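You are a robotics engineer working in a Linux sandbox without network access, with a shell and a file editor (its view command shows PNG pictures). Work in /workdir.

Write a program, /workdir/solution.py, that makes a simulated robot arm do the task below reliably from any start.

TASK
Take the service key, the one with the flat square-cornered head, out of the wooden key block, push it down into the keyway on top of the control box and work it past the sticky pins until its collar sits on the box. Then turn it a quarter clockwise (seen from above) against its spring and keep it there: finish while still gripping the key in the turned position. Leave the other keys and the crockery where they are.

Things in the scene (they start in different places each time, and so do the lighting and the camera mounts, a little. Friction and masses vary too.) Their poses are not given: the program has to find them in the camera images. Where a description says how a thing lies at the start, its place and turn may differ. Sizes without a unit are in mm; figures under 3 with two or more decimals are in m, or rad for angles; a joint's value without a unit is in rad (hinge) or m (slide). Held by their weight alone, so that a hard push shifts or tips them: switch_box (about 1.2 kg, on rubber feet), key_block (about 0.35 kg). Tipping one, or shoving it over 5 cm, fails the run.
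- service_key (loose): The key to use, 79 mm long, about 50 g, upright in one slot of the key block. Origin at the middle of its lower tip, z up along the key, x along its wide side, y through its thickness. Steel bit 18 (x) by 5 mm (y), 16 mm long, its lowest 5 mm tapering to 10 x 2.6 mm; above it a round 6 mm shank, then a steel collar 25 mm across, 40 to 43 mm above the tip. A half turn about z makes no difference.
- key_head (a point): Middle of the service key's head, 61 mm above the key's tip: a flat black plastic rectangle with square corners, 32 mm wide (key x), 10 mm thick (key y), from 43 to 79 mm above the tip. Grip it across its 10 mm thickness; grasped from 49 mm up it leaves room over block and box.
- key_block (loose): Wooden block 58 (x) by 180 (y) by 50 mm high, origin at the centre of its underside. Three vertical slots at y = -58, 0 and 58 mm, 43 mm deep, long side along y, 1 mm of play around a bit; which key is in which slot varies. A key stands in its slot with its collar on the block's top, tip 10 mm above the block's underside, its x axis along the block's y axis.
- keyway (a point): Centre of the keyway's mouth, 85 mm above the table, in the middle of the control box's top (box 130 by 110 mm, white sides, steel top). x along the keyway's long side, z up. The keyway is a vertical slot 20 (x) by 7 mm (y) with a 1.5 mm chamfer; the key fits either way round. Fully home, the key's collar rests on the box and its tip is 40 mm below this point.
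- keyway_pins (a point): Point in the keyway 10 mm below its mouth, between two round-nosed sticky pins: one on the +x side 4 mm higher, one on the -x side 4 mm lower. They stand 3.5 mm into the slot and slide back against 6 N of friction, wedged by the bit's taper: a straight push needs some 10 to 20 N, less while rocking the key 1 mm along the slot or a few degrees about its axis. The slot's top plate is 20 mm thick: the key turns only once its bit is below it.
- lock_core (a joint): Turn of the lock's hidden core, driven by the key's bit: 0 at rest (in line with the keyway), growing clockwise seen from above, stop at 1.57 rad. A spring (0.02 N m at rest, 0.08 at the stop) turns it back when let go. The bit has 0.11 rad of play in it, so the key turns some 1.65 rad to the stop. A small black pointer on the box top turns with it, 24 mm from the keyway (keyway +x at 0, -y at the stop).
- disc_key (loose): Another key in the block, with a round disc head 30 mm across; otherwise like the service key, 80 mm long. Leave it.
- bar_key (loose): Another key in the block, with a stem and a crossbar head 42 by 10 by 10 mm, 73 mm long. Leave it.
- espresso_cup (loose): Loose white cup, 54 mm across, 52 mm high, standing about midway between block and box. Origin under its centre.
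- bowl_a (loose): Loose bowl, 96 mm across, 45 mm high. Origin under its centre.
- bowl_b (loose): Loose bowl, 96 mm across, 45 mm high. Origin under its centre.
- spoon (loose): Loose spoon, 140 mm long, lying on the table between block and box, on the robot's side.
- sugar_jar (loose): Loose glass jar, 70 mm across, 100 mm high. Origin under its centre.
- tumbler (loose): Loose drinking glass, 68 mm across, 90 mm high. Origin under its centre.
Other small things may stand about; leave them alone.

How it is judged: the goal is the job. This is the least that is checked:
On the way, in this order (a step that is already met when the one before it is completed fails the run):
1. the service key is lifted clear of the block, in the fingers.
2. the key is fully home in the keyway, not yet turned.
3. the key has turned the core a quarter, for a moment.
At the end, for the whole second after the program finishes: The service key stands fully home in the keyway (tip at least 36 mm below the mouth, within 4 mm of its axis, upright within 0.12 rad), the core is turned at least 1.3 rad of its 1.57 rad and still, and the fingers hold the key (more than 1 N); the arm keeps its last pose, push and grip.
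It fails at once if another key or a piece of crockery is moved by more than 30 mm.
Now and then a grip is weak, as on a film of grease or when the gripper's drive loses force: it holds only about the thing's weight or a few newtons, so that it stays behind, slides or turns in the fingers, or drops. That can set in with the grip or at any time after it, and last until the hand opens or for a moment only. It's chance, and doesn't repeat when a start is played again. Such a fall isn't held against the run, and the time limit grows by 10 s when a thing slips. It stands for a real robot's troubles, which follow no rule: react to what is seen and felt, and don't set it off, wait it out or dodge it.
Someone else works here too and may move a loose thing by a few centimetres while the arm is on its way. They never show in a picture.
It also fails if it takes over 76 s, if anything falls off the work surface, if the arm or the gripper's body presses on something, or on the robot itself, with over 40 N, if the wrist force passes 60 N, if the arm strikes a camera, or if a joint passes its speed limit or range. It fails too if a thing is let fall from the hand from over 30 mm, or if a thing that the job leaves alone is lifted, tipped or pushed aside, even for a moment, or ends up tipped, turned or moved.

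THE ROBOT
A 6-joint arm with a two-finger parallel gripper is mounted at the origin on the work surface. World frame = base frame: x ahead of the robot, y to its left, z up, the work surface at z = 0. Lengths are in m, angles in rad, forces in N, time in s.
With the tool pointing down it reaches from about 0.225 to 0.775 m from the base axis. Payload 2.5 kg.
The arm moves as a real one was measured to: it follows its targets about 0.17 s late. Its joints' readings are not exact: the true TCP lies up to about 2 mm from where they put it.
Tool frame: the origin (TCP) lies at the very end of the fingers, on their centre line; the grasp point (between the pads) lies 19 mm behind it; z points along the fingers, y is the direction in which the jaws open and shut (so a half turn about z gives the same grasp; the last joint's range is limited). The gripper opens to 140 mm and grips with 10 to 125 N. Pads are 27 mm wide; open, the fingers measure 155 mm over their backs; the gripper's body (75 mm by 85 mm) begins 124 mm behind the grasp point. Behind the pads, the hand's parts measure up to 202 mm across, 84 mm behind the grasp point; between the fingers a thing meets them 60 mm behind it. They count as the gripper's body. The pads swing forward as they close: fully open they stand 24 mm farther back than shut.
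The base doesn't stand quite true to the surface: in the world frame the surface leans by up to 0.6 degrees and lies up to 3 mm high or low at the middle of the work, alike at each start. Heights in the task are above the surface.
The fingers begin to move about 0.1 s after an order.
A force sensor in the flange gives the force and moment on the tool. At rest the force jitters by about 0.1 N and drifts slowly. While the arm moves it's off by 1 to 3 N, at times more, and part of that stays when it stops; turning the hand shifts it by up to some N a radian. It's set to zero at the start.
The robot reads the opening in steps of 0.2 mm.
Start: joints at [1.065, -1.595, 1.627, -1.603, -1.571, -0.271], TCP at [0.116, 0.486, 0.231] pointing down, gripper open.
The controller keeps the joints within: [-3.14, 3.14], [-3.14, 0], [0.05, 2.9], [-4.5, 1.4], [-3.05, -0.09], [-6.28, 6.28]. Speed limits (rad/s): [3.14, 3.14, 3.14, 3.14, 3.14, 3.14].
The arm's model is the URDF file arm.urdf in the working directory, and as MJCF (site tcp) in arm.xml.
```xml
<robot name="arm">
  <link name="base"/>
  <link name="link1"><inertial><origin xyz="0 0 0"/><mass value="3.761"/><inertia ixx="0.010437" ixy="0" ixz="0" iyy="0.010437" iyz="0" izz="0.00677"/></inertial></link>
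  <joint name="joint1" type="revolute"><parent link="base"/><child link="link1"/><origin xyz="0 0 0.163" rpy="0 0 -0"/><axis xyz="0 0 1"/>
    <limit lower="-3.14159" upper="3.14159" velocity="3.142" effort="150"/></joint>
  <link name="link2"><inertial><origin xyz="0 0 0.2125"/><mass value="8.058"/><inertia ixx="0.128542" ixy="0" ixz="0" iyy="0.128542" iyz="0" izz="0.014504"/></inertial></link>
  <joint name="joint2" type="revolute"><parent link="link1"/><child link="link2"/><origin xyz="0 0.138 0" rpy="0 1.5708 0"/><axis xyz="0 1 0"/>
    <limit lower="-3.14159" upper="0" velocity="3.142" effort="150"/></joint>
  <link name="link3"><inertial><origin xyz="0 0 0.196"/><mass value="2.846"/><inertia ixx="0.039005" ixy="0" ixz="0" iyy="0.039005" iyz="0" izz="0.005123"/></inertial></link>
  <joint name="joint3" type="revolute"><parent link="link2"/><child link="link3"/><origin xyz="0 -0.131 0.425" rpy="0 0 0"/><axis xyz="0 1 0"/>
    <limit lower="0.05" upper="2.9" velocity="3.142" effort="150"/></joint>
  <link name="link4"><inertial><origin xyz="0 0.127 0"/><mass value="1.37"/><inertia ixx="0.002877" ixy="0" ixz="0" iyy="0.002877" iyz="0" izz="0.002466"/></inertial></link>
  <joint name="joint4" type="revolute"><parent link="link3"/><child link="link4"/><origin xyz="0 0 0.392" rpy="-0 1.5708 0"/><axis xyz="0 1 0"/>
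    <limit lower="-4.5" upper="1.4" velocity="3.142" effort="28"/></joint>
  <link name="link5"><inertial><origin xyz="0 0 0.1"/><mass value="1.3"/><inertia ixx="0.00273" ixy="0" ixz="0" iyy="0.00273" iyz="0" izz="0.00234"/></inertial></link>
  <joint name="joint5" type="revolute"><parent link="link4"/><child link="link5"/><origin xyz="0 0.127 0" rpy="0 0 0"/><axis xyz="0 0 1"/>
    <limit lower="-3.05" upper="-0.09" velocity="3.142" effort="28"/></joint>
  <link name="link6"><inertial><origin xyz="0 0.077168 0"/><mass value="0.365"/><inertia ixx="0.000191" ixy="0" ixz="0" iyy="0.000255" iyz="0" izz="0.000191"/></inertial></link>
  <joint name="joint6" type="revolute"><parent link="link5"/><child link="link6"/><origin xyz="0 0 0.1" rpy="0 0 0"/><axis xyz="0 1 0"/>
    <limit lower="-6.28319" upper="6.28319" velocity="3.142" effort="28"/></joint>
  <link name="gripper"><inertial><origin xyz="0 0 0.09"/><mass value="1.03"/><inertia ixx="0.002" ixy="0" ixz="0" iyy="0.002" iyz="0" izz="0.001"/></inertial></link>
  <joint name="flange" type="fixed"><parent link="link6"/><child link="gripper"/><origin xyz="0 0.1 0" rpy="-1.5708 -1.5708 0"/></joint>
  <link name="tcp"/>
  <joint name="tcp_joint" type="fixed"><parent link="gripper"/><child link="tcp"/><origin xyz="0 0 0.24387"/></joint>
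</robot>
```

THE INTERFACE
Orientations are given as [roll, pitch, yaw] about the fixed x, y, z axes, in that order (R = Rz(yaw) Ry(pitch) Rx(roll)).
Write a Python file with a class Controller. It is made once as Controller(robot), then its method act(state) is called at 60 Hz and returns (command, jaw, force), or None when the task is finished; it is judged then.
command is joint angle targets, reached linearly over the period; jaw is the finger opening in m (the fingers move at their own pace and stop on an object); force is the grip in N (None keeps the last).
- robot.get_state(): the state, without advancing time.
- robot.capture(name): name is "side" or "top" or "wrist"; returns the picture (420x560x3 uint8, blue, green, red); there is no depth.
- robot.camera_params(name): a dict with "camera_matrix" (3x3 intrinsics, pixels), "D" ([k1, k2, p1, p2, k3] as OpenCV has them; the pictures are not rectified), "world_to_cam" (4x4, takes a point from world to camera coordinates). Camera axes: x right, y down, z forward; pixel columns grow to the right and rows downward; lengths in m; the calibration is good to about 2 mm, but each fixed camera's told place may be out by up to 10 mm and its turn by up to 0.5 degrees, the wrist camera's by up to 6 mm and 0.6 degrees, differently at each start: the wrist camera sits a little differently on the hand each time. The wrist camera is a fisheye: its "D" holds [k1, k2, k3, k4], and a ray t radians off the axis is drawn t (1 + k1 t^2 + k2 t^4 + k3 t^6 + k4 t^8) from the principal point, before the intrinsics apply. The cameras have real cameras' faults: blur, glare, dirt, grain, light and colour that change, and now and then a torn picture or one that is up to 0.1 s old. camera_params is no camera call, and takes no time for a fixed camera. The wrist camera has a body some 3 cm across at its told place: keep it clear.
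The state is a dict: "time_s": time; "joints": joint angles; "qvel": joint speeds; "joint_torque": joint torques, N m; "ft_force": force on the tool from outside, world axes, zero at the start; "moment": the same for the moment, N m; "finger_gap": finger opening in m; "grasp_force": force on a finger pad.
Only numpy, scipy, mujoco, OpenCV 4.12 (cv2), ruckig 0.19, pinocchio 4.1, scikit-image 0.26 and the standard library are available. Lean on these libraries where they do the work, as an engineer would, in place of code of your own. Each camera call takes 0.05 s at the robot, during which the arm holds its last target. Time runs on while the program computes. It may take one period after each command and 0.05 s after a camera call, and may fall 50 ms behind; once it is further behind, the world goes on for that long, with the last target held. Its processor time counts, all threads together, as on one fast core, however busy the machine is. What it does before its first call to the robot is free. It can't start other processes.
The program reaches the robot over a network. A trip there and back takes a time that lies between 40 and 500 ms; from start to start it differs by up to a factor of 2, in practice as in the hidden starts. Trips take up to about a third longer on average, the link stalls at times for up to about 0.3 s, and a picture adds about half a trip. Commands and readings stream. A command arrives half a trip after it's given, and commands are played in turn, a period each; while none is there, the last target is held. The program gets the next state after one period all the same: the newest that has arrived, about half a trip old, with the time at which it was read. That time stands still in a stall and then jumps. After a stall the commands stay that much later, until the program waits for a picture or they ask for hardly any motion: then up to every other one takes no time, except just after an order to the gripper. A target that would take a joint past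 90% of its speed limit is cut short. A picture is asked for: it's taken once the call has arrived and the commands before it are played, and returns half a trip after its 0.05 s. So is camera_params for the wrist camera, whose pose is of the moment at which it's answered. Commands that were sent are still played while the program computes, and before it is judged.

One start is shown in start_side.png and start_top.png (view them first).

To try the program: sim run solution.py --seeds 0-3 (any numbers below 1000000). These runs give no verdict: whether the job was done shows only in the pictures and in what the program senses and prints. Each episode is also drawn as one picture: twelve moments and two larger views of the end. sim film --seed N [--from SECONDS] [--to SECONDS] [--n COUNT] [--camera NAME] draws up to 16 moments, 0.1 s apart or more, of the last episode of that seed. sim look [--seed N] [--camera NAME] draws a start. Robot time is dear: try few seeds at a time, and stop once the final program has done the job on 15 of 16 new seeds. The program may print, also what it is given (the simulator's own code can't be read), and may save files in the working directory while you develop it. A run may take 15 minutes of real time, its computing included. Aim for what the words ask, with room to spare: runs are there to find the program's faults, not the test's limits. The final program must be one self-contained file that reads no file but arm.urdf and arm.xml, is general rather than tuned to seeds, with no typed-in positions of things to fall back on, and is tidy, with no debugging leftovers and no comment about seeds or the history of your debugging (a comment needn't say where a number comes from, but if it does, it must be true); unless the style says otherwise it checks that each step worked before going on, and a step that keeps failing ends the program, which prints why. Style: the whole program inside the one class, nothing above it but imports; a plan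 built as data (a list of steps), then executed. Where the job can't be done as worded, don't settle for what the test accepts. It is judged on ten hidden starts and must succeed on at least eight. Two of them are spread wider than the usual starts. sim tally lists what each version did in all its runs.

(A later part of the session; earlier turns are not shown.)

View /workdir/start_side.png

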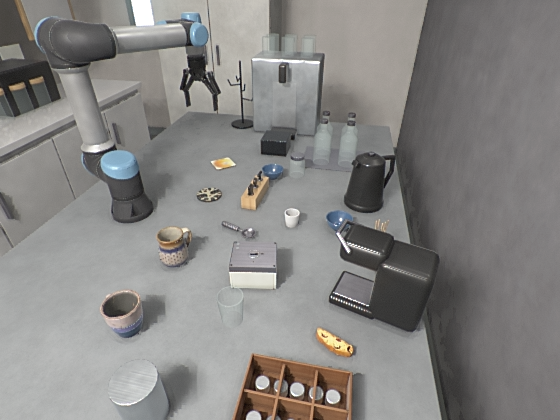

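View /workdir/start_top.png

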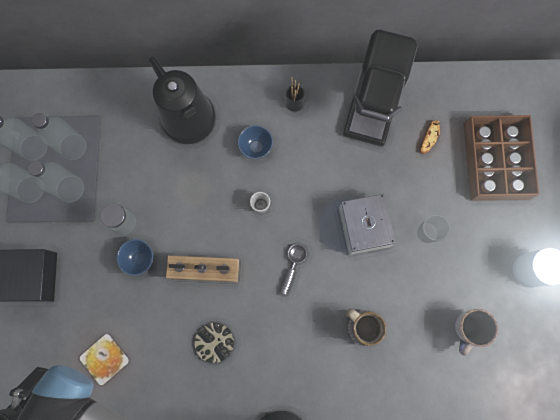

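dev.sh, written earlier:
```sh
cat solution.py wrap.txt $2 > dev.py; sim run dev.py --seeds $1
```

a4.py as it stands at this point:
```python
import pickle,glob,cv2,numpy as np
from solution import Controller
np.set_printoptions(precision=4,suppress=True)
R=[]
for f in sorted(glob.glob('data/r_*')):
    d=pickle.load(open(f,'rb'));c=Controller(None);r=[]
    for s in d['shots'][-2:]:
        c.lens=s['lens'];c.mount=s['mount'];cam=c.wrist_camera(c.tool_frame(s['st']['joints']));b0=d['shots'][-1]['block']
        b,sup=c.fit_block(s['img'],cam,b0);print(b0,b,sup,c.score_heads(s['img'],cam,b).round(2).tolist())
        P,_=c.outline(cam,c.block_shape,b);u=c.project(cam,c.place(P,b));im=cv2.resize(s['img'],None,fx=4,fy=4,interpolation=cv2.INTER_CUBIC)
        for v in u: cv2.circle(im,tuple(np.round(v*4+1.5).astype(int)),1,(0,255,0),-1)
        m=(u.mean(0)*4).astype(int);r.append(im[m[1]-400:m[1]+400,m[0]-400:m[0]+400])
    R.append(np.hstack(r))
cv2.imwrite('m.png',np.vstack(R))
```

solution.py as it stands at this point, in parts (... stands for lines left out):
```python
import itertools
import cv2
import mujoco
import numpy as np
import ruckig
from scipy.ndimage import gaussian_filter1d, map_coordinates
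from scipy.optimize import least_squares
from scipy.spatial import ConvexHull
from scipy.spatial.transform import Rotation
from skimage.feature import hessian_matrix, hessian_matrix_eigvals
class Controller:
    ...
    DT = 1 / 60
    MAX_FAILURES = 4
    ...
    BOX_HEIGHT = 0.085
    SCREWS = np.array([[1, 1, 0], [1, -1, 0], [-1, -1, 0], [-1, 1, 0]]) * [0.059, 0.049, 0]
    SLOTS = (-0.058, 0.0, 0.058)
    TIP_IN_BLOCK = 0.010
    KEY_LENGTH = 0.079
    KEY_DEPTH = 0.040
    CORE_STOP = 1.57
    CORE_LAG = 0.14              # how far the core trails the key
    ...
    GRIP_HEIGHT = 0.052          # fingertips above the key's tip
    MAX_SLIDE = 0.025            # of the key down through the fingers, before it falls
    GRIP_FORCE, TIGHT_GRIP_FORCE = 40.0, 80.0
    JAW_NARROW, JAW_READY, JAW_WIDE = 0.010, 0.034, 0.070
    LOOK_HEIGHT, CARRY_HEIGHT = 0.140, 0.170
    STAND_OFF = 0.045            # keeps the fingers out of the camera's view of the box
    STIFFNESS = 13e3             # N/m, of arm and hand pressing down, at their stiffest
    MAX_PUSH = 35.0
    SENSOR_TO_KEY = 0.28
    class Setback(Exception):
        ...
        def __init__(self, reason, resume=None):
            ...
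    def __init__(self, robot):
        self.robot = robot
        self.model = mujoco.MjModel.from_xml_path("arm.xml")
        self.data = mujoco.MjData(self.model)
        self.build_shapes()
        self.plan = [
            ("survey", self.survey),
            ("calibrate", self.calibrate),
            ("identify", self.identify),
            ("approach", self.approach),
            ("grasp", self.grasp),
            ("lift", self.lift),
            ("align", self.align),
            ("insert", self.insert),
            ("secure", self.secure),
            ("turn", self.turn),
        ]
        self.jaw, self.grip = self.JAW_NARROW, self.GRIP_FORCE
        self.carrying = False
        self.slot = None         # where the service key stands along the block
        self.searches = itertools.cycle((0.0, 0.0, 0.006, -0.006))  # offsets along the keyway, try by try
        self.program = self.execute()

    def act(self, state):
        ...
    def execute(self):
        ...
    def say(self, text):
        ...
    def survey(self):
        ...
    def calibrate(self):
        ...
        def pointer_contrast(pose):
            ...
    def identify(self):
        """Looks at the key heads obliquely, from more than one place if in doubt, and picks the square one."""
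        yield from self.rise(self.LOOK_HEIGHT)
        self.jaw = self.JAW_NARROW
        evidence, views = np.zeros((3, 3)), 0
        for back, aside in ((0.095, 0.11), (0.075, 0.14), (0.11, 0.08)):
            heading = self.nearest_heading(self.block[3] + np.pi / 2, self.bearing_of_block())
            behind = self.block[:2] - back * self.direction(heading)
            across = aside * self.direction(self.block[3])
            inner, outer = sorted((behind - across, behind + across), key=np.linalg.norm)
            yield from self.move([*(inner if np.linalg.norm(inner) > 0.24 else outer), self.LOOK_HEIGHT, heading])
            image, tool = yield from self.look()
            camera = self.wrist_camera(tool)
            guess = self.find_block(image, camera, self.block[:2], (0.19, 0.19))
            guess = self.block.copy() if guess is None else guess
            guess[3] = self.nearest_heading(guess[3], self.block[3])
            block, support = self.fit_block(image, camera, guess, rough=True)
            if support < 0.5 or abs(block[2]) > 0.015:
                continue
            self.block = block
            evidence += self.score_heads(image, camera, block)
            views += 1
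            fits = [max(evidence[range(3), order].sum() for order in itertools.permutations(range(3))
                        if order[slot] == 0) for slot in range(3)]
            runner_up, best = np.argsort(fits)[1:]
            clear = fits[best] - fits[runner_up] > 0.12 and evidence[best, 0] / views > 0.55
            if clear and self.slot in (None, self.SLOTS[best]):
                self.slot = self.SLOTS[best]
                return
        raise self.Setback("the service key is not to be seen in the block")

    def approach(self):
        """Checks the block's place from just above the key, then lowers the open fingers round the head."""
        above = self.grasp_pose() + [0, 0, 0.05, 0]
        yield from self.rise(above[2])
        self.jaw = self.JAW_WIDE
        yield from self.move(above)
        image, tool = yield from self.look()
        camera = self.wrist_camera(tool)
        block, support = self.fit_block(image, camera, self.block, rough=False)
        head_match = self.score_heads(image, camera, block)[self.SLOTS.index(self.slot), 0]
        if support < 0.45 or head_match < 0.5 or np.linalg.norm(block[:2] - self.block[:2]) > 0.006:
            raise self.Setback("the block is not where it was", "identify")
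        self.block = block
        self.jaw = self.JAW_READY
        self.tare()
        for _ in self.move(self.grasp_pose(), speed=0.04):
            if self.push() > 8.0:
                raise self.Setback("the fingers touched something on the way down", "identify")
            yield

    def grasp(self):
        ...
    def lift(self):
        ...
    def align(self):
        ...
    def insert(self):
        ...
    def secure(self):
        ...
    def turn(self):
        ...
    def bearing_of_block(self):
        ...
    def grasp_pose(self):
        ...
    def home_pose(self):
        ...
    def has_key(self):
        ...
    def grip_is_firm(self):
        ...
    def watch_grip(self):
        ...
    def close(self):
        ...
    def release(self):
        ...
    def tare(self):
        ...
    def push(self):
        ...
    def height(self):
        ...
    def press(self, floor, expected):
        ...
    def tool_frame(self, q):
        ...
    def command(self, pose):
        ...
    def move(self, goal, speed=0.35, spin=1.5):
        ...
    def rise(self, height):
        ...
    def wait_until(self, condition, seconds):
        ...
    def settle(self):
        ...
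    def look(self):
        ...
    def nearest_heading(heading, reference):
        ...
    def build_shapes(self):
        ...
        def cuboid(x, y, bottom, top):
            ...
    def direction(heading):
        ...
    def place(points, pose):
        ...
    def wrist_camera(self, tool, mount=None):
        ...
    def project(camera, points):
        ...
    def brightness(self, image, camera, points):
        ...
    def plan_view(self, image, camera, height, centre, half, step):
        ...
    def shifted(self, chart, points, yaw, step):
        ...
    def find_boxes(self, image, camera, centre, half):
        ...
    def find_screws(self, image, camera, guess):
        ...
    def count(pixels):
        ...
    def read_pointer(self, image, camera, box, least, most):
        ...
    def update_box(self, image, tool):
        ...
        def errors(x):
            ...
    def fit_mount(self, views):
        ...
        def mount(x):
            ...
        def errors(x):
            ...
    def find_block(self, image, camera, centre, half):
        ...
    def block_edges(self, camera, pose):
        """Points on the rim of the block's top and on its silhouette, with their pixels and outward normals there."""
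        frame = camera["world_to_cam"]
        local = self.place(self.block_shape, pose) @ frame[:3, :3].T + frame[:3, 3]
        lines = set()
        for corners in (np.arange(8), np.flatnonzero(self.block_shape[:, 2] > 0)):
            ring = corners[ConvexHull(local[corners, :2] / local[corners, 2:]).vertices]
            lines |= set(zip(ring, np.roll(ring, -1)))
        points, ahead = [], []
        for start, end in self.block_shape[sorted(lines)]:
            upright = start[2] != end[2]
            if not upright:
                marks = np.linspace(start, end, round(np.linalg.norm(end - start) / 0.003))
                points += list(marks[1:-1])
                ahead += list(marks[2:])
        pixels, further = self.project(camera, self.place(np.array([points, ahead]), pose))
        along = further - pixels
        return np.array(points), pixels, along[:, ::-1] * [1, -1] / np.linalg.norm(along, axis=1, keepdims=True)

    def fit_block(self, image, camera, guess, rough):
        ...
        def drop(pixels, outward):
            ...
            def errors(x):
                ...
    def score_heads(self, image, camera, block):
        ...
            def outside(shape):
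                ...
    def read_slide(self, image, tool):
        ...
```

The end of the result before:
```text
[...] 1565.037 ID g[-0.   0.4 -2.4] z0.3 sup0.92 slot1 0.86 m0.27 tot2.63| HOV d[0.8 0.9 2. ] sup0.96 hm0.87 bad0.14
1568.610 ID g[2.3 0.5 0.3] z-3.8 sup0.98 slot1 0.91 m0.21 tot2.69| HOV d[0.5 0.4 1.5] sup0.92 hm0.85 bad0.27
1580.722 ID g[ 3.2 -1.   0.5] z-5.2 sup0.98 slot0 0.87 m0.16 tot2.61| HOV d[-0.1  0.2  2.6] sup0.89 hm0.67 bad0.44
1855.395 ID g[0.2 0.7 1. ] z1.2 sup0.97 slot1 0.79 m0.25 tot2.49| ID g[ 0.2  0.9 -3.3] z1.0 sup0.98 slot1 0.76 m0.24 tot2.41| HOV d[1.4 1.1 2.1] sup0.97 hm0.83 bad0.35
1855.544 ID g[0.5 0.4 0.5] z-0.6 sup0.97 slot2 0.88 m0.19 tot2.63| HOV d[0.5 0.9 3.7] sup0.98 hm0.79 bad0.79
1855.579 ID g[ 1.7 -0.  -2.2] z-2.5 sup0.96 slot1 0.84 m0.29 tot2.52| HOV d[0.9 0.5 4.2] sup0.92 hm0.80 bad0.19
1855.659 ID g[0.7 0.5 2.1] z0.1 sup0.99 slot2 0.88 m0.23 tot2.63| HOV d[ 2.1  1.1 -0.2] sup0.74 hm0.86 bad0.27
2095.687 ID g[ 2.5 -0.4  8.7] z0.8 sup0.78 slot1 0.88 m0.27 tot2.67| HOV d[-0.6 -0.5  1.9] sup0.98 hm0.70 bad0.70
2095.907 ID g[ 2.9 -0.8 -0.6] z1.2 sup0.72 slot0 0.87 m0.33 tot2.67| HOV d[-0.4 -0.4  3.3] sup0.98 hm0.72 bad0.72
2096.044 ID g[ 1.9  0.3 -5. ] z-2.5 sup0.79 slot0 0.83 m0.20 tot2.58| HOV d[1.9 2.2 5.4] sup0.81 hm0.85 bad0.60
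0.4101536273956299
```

```bash
cd /workdir; cat > edit7.py <<'E'
s=open('solution.py').read()
def rep(a,b):
    global s
    assert a in s,a
    s=s.replace(a,b)
rep('''            upright = start[2] != end[2]
            if not upright:
''','''            if start[2] == end[2]:
''')
rep("Points on the rim of the block's top and on its silhouette, with their pixels and outward normals there.","Points on the block's visible level edges, with their pixels and the outward normals in the picture.")
rep('''        evidence, views = np.zeros((3, 3)), 0
''','''        evidence, views, earlier = np.zeros((3, 3)), 0, self.block
''')
rep('''                self.slot = self.SLOTS[best]
''','''                self.block_confirmed = self.slot is not None and np.linalg.norm(block[:2] - earlier[:2]) < 0.003
                self.slot = self.SLOTS[best]
''')
rep('''        if support < 0.45 or head_match < 0.5 or np.linalg.norm(block[:2] - self.block[:2]) > 0.006:
            raise self.Setback("the block is not where it was", "identify")
        self.block = block
''','''        if support > 0.45 and head_match > 0.55 and np.linalg.norm(block[:2] - self.block[:2]) < 0.006:
            self.block = block
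        elif not self.block_confirmed:
            raise self.Setback("the key is not seen where it was", "identify")
''')
rep('''along the block
''','''along the block
        self.block_confirmed = False  # two separate looks found the block in the same place
''')
rep("        self.slot = None         # where","        self.slot = None              # where")
open('solution.py','w').write(s)
E
python3 edit7.py; awk 'length>120' solution.py;  sim run solution.py --seeds 100,103,200-205 | grep -v -E '(survey|calibrate|identify|approach|lift|align|secure): done|printed'
```

```text
seed 100: ran (36.26 s, 0.48 s of it while the program computed)
  peaks (forces smoothed over 0.04 s; joint_speed as a share of its limit): {'wrist_N': 19.88, 'joint_speed': 0.52}
    [ 12.2 s] approach: the key is not seen where it was
    [ 19.6 s] grasp: done
    [ 31.9 s] insert: done
    [ 34.8 s] the pointer reads 1.55 rad
    [ 34.8 s] turn: done
seed 103: ran (32.49 s, 0.35 s of it while the program computed)
  peaks (forces smoothed over 0.04 s; joint_speed as a share of its limit): {'wrist_N': 19.39, 'joint_speed': 0.54}; upsets: ['switch_box was moved 18 mm at 2.8 s']
    [ 16.0 s] grasp: done
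    [ 28.1 s] insert: done
    [ 31.0 s] the pointer reads 1.55 rad
    [ 31.0 s] turn: done
seed 200: ran (33.87 s, 0.33 s of it while the program computed)
  peaks (forces smoothed over 0.04 s; joint_speed as a share of its limit): {'wrist_N': 14.86, 'joint_speed': 0.51}
    [ 16.3 s] grasp: done
    [ 29.4 s] insert: done
    [ 32.4 s] the pointer reads 1.54 rad
    [ 32.4 s] turn: done
seed 201: ran (31.33 s, 0.38 s of it while the program computed)
  peaks (forces smoothed over 0.04 s; joint_speed as a share of its limit): {'wrist_N': 11.85, 'joint_speed': 0.49}
    [ 15.6 s] grasp: done
    [ 27.1 s] insert: done
    [ 29.9 s] the pointer reads 1.56 rad
    [ 29.9 s] turn: done
seed 202: ran (30.76 s, 0.38 s of it while the program computed)
  peaks (forces smoothed over 0.04 s; joint_speed as a share of its limit): {'wrist_N': 18.96, 'joint_speed': 0.51}
    [ 15.0 s] grasp: done
    [ 26.5 s] insert: done
    [ 29.3 s] the pointer reads 1.55 rad
    [ 29.3 s] turn: done
seed 203: ran (39.86 s, 0.53 s of it while the program computed)
  peaks (forces smoothed over 0.04 s; joint_speed as a share of its limit): {'wrist_N': 13.39, 'joint_speed': 0.5}; upsets: ['switch_box was moved 23 mm at 3.3 s']
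    [ 17.2 s] grasp: done
    [ 20.2 s] the grip weakens: tightening it
    [ 31.7 s] insert: done
    [ 31.7 s] taking a fresh grip
    [ 38.4 s] the pointer reads 1.55 rad
    [ 38.4 s] turn: done
seed 204: ran (33.6 s, 0.5 s of it while the program computed)
  peaks (forces smoothed over 0.04 s; joint_speed as a share of its limit): {'wrist_N': 16.95, 'joint_speed': 0.51}
    [ 15.7 s] grasp: done
    [ 29.3 s] insert: done
    [ 32.2 s] the pointer reads 1.55 rad
    [ 32.2 s] turn: done
seed 205: ran (31.47 s, 0.36 s of it while the program computed)
  peaks (forces smoothed over 0.04 s; joint_speed as a share of its limit): {'wrist_N': 14.32, 'joint_speed': 0.49}; upsets: ['switch_box was moved 21 mm at 2.7 s']
    [ 15.5 s] grasp: done
    [ 27.2 s] insert: done
    [ 30.1 s] the pointer reads 1.56 rad
    [ 30.1 s] turn: done
seed 100 drawn, picture: /workdir/pics/film_49_100.png
seed 103 drawn, picture: /workdir/pics/film_49_103.png
seed 200 drawn, picture: /workdir/pics/film_49_200.png
seed 201 drawn, picture: /workdir/pics/film_49_201.png
seed 202 drawn, picture: /workdir/pics/film_49_202.png
seed 203 drawn, picture: /workdir/pics/film_49_203.png
seed 204 drawn, picture: /workdir/pics/film_49_204.png
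seed 205 drawn, picture: /workdir/pics/film_49_205.png
8 run
```

```bash
cd /workdir; mv data/r_* old; bash dev.sh 100 inj.txt | tail -8; sed -i 's/c.fit_block(s\[.img.\],cam,b0)/c.fit_block(s["img"],cam,b0,False)/; s/P,_=c.outline(cam,c.block_shape,b);u=c.project(cam,c.place(P,b))/u=c.block_edges(cam,b)[1]/' a4.py; python3 a4.py
```

View /workdir/m.png

View /workdir/pics/film_49_203.png

```text
    data/r_1799223490.193.pkl
    [  0.1 s] survey: done
    [  8.0 s] calibrate: done
    [ 10.4 s] identify: done
    [ 12.1 s] approach: the key is not seen where it was
    [ 12.1 s] giving up, because 'approach' keeps failing: the key is not seen where it was
seed 100 drawn, picture: /workdir/pics/film_50_100.png
1 run
[ 0.6264 -0.2522 -0.0037  0.2418] [ 0.6264 -0.2522 -0.0037  0.2418] 1.0 [[0.68, 0.82, 0.53], [0.56, 0.58, 0.87], [0.85, 0.79, 0.55]]
[ 0.6264 -0.2522 -0.0037  0.2418] [ 0.6257 -0.2522 -0.0037  0.2438] 0.9333333333333333 [[0.59, 0.71, 0.51], [0.61, 0.6, 0.76], [0.31, 0.18, 0.37]]
```

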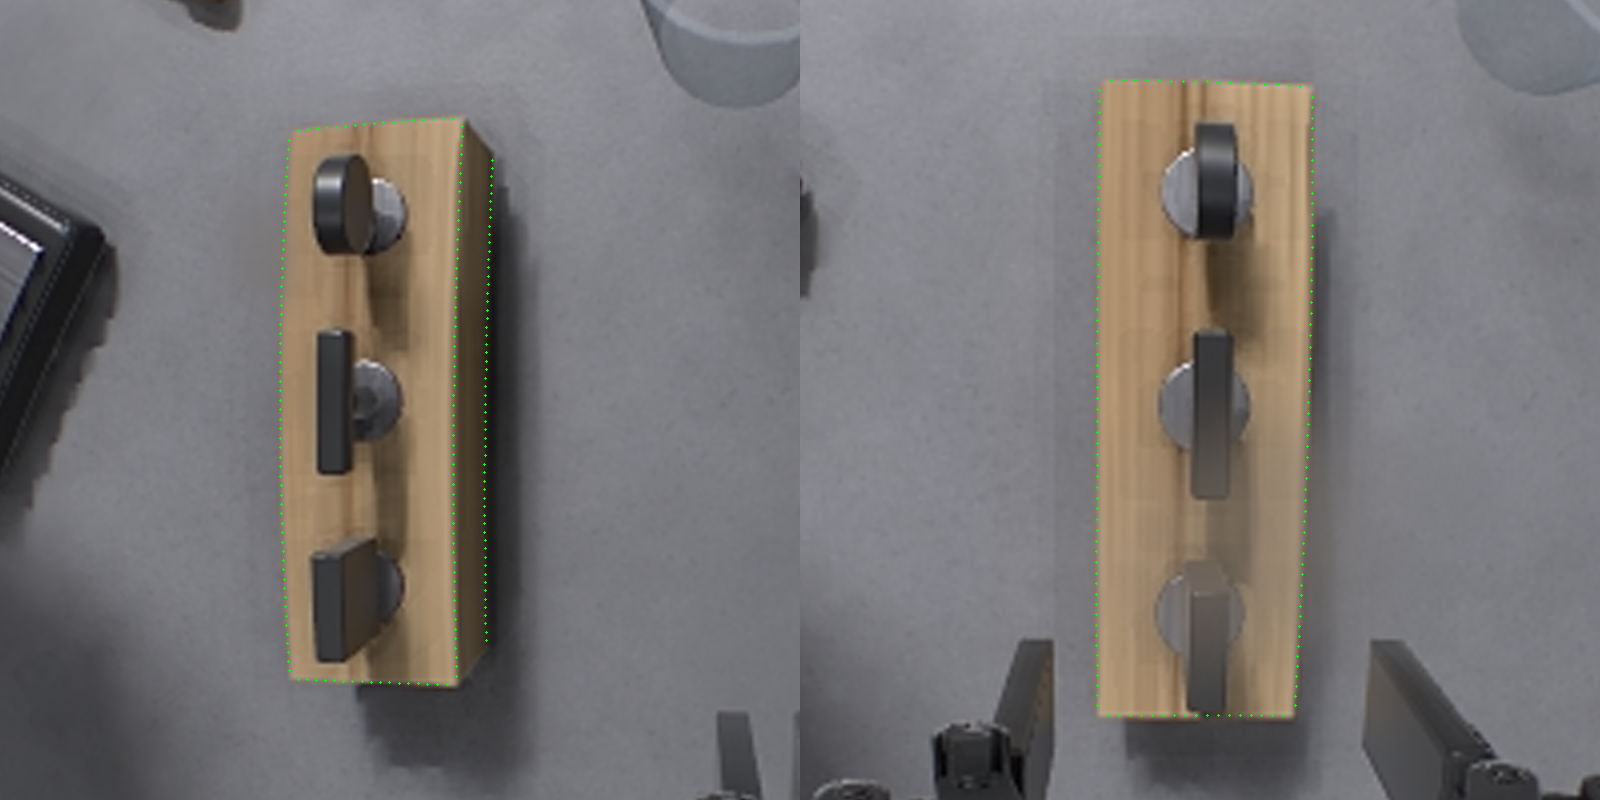

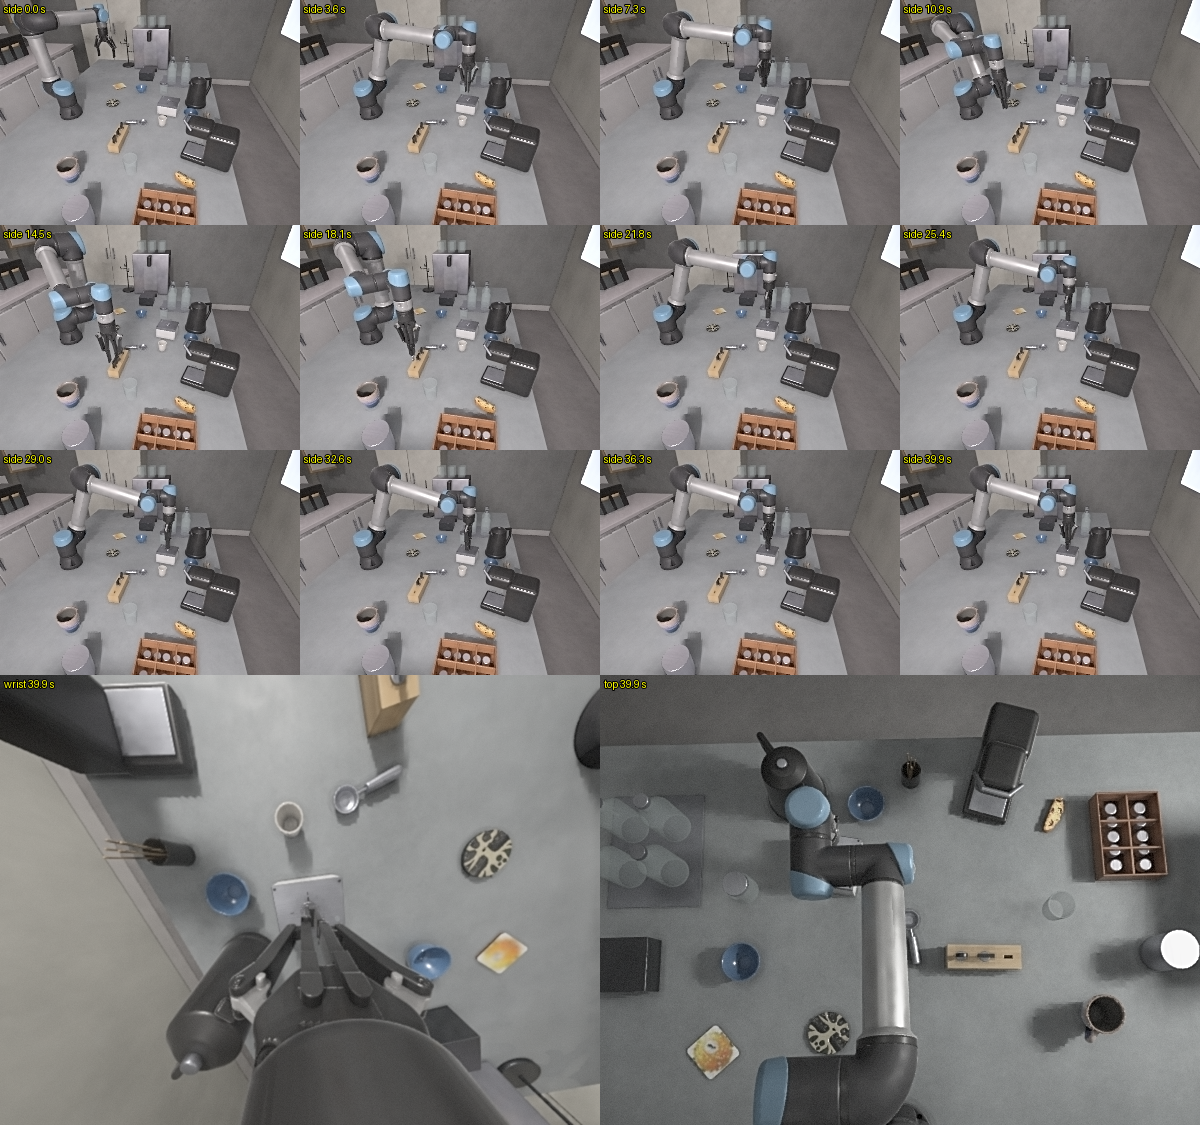

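```bash
cd /workdir; sim run solution.py --seeds 206-215 | grep -v -E '(survey|calibrate|identify|approach|lift|align|secure|grasp): done|printed'; sim tally solution.py
```

```text
seed 206: ran (32.72 s, 0.42 s of it while the program computed)
  peaks (forces smoothed over 0.04 s; joint_speed as a share of its limit): {'wrist_N': 11.81, 'joint_speed': 0.51}; upsets: ['switch_box was moved 22 mm at 3.1 s']
    [ 28.4 s] insert: done
    [ 31.3 s] the pointer reads 1.54 rad
    [ 31.3 s] turn: done
seed 207: ran (38.98 s, 0.27 s of it while the program computed)
  peaks (forces smoothed over 0.04 s; joint_speed as a share of its limit): {'wrist_N': 18.43, 'joint_speed': 0.51}; upsets: ['switch_box was moved 16 mm at 1.8 s']
    [ 18.5 s] grasp: the grip on the key is not sound
    [ 34.8 s] insert: done
    [ 37.6 s] the pointer reads 1.57 rad
    [ 37.6 s] turn: done
seed 208: ran (30.92 s, 0.3 s of it while the program computed)
  peaks (forces smoothed over 0.04 s; joint_speed as a share of its limit): {'wrist_N': 15.92, 'joint_speed': 0.51}
    [ 26.7 s] insert: done
    [ 29.5 s] the pointer reads 1.56 rad
    [ 29.5 s] turn: done
seed 209: ran (32.22 s, 0.36 s of it while the program computed)
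  peaks (forces smoothed over 0.04 s; joint_speed as a share of its limit): {'wrist_N': 17.89, 'joint_speed': 0.5}
    [ 28.0 s] insert: done
    [ 30.8 s] the pointer reads 1.55 rad
    [ 30.8 s] turn: done
seed 210: ran (33.08 s, 0.34 s of it while the program computed)
  peaks (forces smoothed over 0.04 s; joint_speed as a share of its limit): {'wrist_N': 20.6, 'joint_speed': 0.53}; upsets: ['switch_box was moved 23 mm at 3.1 s']
    [ 28.8 s] insert: done
    [ 31.6 s] the pointer reads 1.55 rad
    [ 31.6 s] turn: done
seed 211: ran (33.07 s, 0.28 s of it while the program computed)
  peaks (forces smoothed over 0.04 s; joint_speed as a share of its limit): {'wrist_N': 17.79, 'joint_speed': 0.51}; upsets: ['switch_box was moved 22 mm at 2.6 s']
    [ 28.7 s] insert: done
    [ 31.6 s] the pointer reads 1.55 rad
    [ 31.6 s] turn: done
seed 212: ran (34.94 s, 0.4 s of it while the program computed)
  peaks (forces smoothed over 0.04 s; joint_speed as a share of its limit): {'wrist_N': 20.01, 'joint_speed': 0.52}
    [ 30.5 s] insert: done
    [ 33.5 s] the pointer reads 1.55 rad
    [ 33.5 s] turn: done
seed 213: ran (30.32 s, 0.36 s of it while the program computed)
  peaks (forces smoothed over 0.04 s; joint_speed as a share of its limit): {'wrist_N': 15.72, 'joint_speed': 0.51}
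    [ 26.1 s] insert: done
    [ 28.9 s] the pointer reads 1.56 rad
    [ 28.9 s] turn: done
seed 214: ran (32.32 s, 0.36 s of it while the program computed)
  peaks (forces smoothed over 0.04 s; joint_speed as a share of its limit): {'wrist_N': 17.05, 'joint_speed': 0.5}; upsets: ['switch_box was moved 24 mm at 2.1 s']
    [ 28.0 s] insert: done
    [ 30.9 s] the pointer reads 1.56 rad
    [ 30.9 s] turn: done
seed 215: ran (33.04 s, 0.31 s of it while the program computed)
  peaks (forces smoothed over 0.04 s; joint_speed as a share of its limit): {'wrist_N': 12.95, 'joint_speed': 0.5}; upsets: ['switch_box was moved 25 mm at 2.5 s']
    [ 28.7 s] insert: done
    [ 31.6 s] the pointer reads 1.54 rad
    [ 31.6 s] turn: done
seed 206 drawn, picture: /workdir/pics/film_60_206.png
seed 207 drawn, picture: /workdir/pics/film_60_207.png
seed 208 drawn, picture: /workdir/pics/film_60_208.png
seed 209 drawn, picture: /workdir/pics/film_60_209.png
seed 210 drawn, picture: /workdir/pics/film_60_210.png
seed 211 drawn, picture: /workdir/pics/film_60_211.png
seed 212 drawn, picture: /workdir/pics/film_60_212.png
seed 213 drawn, picture: /workdir/pics/film_60_213.png
seed 214 drawn, picture: /workdir/pics/film_60_214.png
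seed 215 drawn, picture: /workdir/pics/film_60_215.png
10 run
version 1, survey.py: 8 runs, on seeds 0-7; peak wrist force 0 N, highest fall 0 mm, largest shift of a thing to be left alone 0 mm
version 2, gather.py: 4 runs, on seeds 0-3; peak wrist force 2 N, highest fall 0 mm, largest shift of a thing to be left alone 0 mm
version 3, dev.py: 4 runs, on seeds 0-3; peak wrist force 20 N, highest fall 0 mm, largest shift of a thing to be left alone 0 mm
version 4, dev.py: 8 runs, on seeds 4-11; peak wrist force 25 N, highest fall 0 mm, largest shift of a thing to be left alone 0 mm
version 5, dev.py: 4 runs, on seeds 12-15; peak wrist force 32 N, highest fall 95 mm, largest shift of a thing to be left alone 0 mm
version 6, dev.py: 3 runs, on seeds 16-18; peak wrist force 15 N, highest fall 0 mm, largest shift of a thing to be left alone 0 mm
version 7, solution.py: 8 runs, on seeds 100-107; peak wrist force 23 N, highest fall 0 mm, largest shift of a thing to be left alone 0 mm
version 8, dev.py: 2 runs, on seeds 100,103; peak wrist force 1 N, highest fall 0 mm, largest shift of a thing to be left alone 0 mm
version 9, solution.py as it stands: 18 runs, on seeds 100,103,200-215; peak wrist force 21 N, highest fall 0 mm, largest shift of a thing to be left alone 0 mm
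version 10, dev.py: 1 runs, on seeds 100; peak wrist force 1 N, highest fall 0 mm, largest shift of a thing to be left alone 0 mm
```

```bash
cd /workdir; python3 - <<'E'
import cv2,glob,numpy as np
T=[]
for s in range(200,216):
    im=cv2.imread(glob.glob(f'pics/film_*_{s}.png')[0]);w=im[675:1000,140:470];w=cv2.resize(w,(450,440),interpolation=cv2.INTER_CUBIC)
    cv2.putText(w,str(s),(5,22),0,.7,(0,255,0),2);T.append(w)
cv2.imwrite('m.png',np.vstack([np.hstack(T[i:i+4]) for i in range(0,16,4)]))
E
mkdir -p dev && mv a[0-9].py blk.py c2.py coarse.py dev.py dev.sh edit*.py fine.py gather.py gs.py inj.txt kid.py prev.py sh.py survey.py t0.py tr.py v*.py wrap.txt data old m?.png m_*.png dev/; rm -rf __pycache__; ls; grep -n -i -E 'dbg|seed|pickle|open\(' solution.py; wc -l solution.py
```

View /workdir/m.png

```text
arm.urdf
arm.xml
dev
m.png
pics
solution.py
start_side.png
start_top.png
724 solution.py
```

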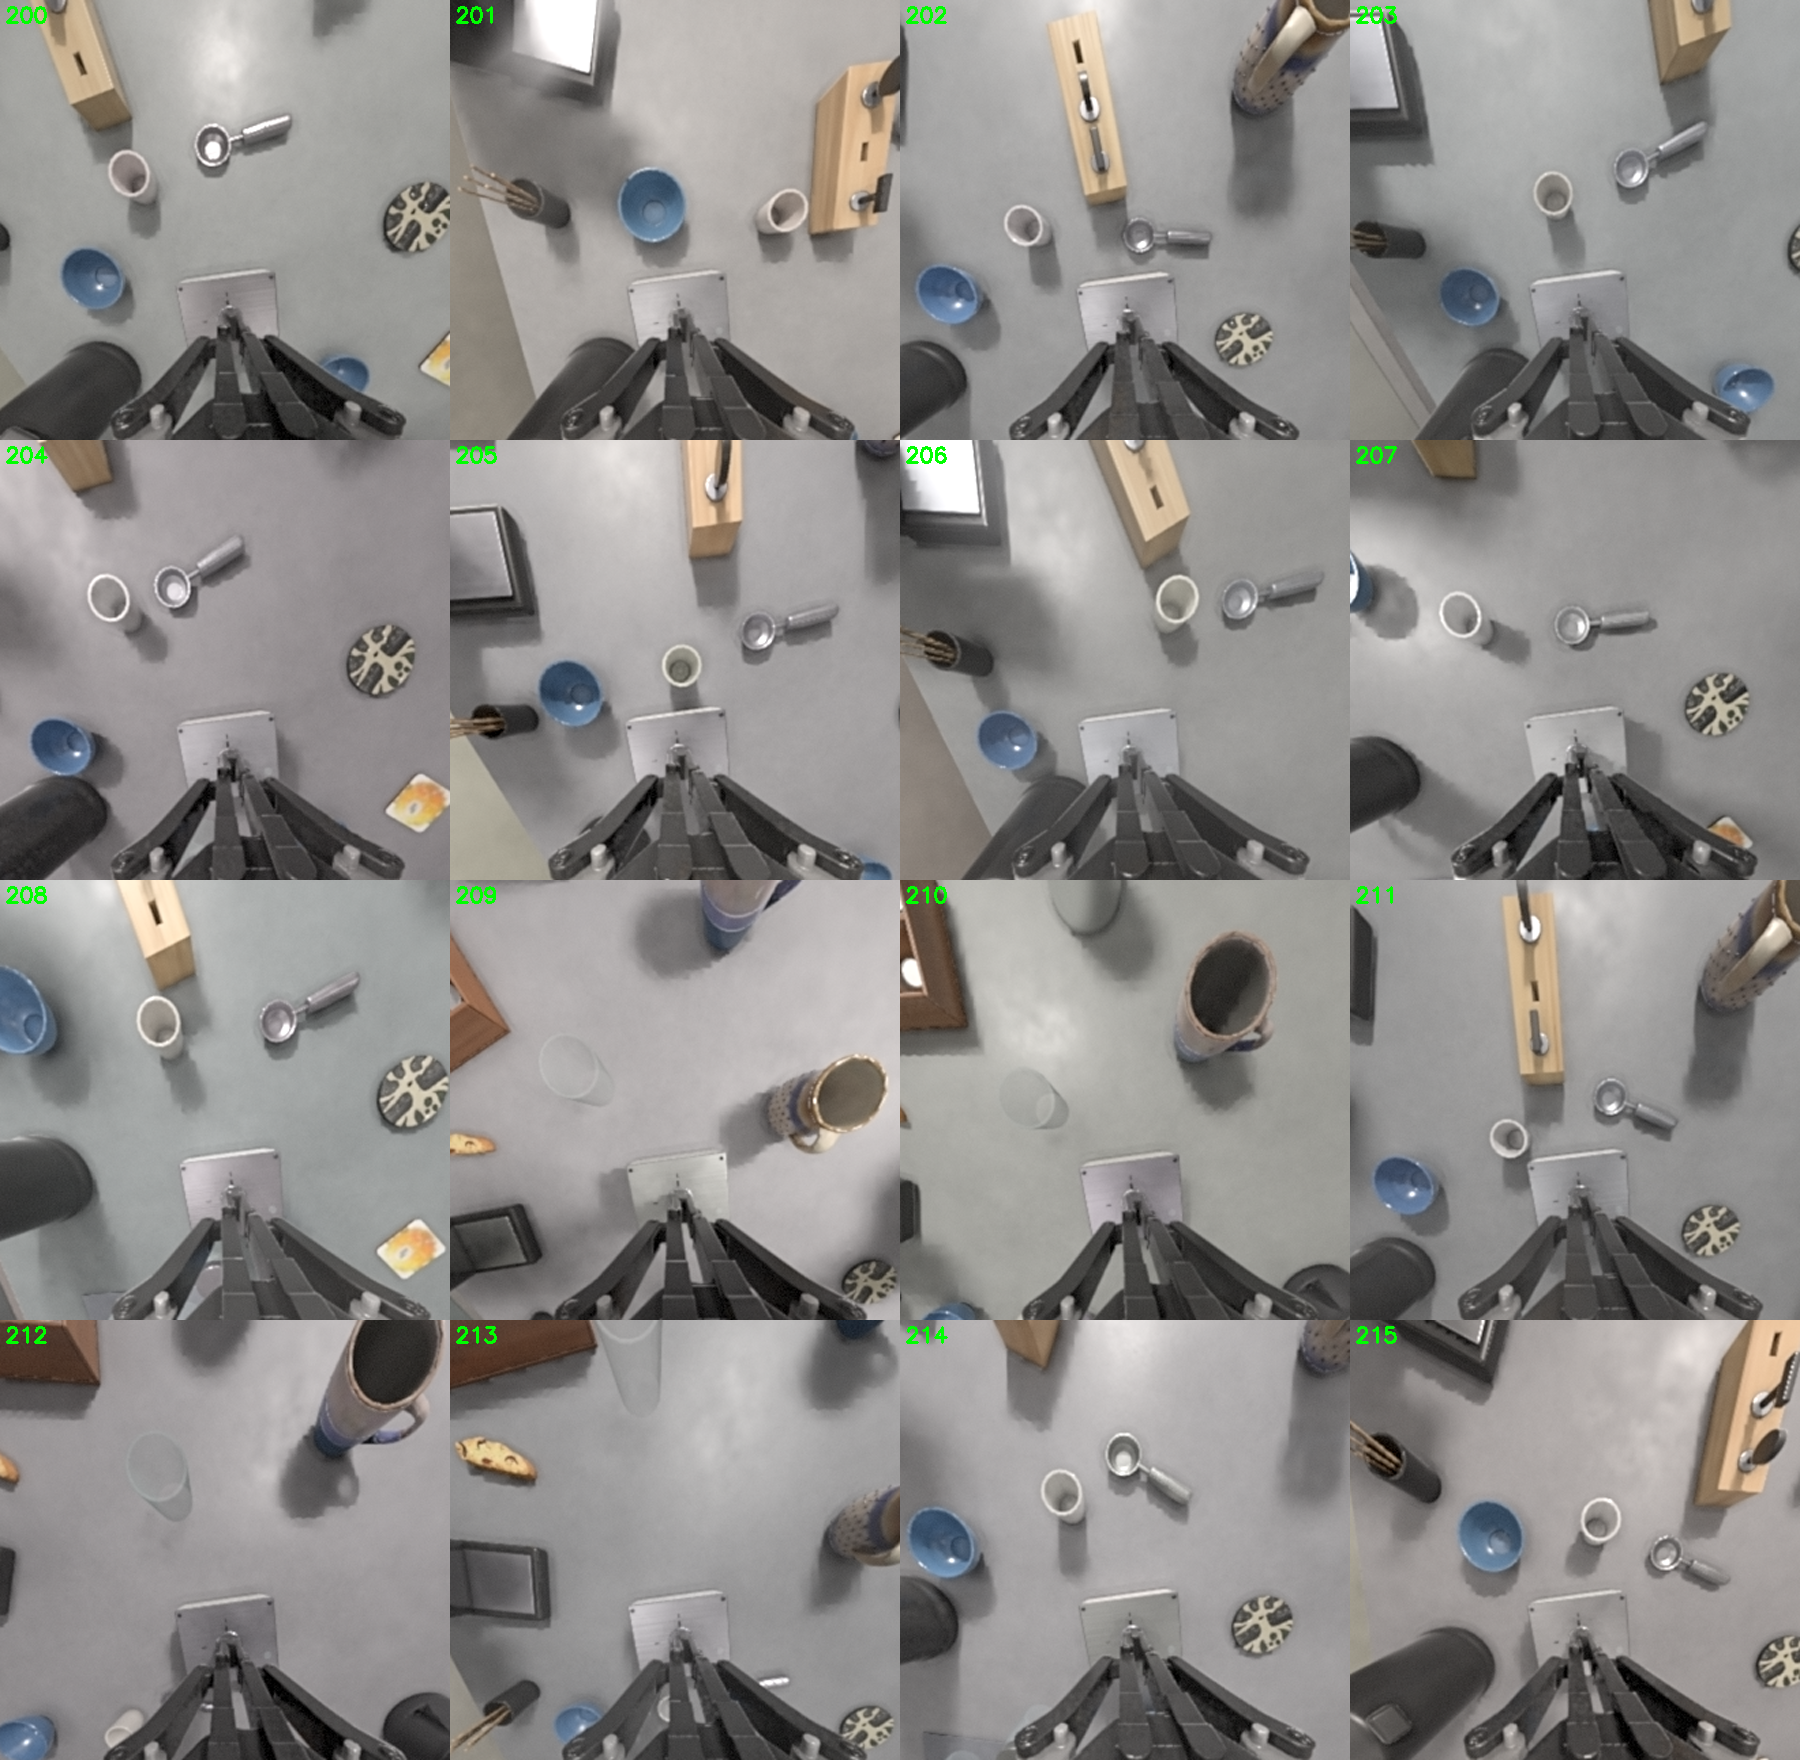

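```bash
cd /workdir; mv m.png dev/; sim tally solution.py | grep 'as it stands'
```

```text
version 9, solution.py as it stands: 18 runs, on seeds 100,103,200-215; peak wrist force 21 N, highest fall 0 mm, largest shift of a thing to be left alone 0 mm
```

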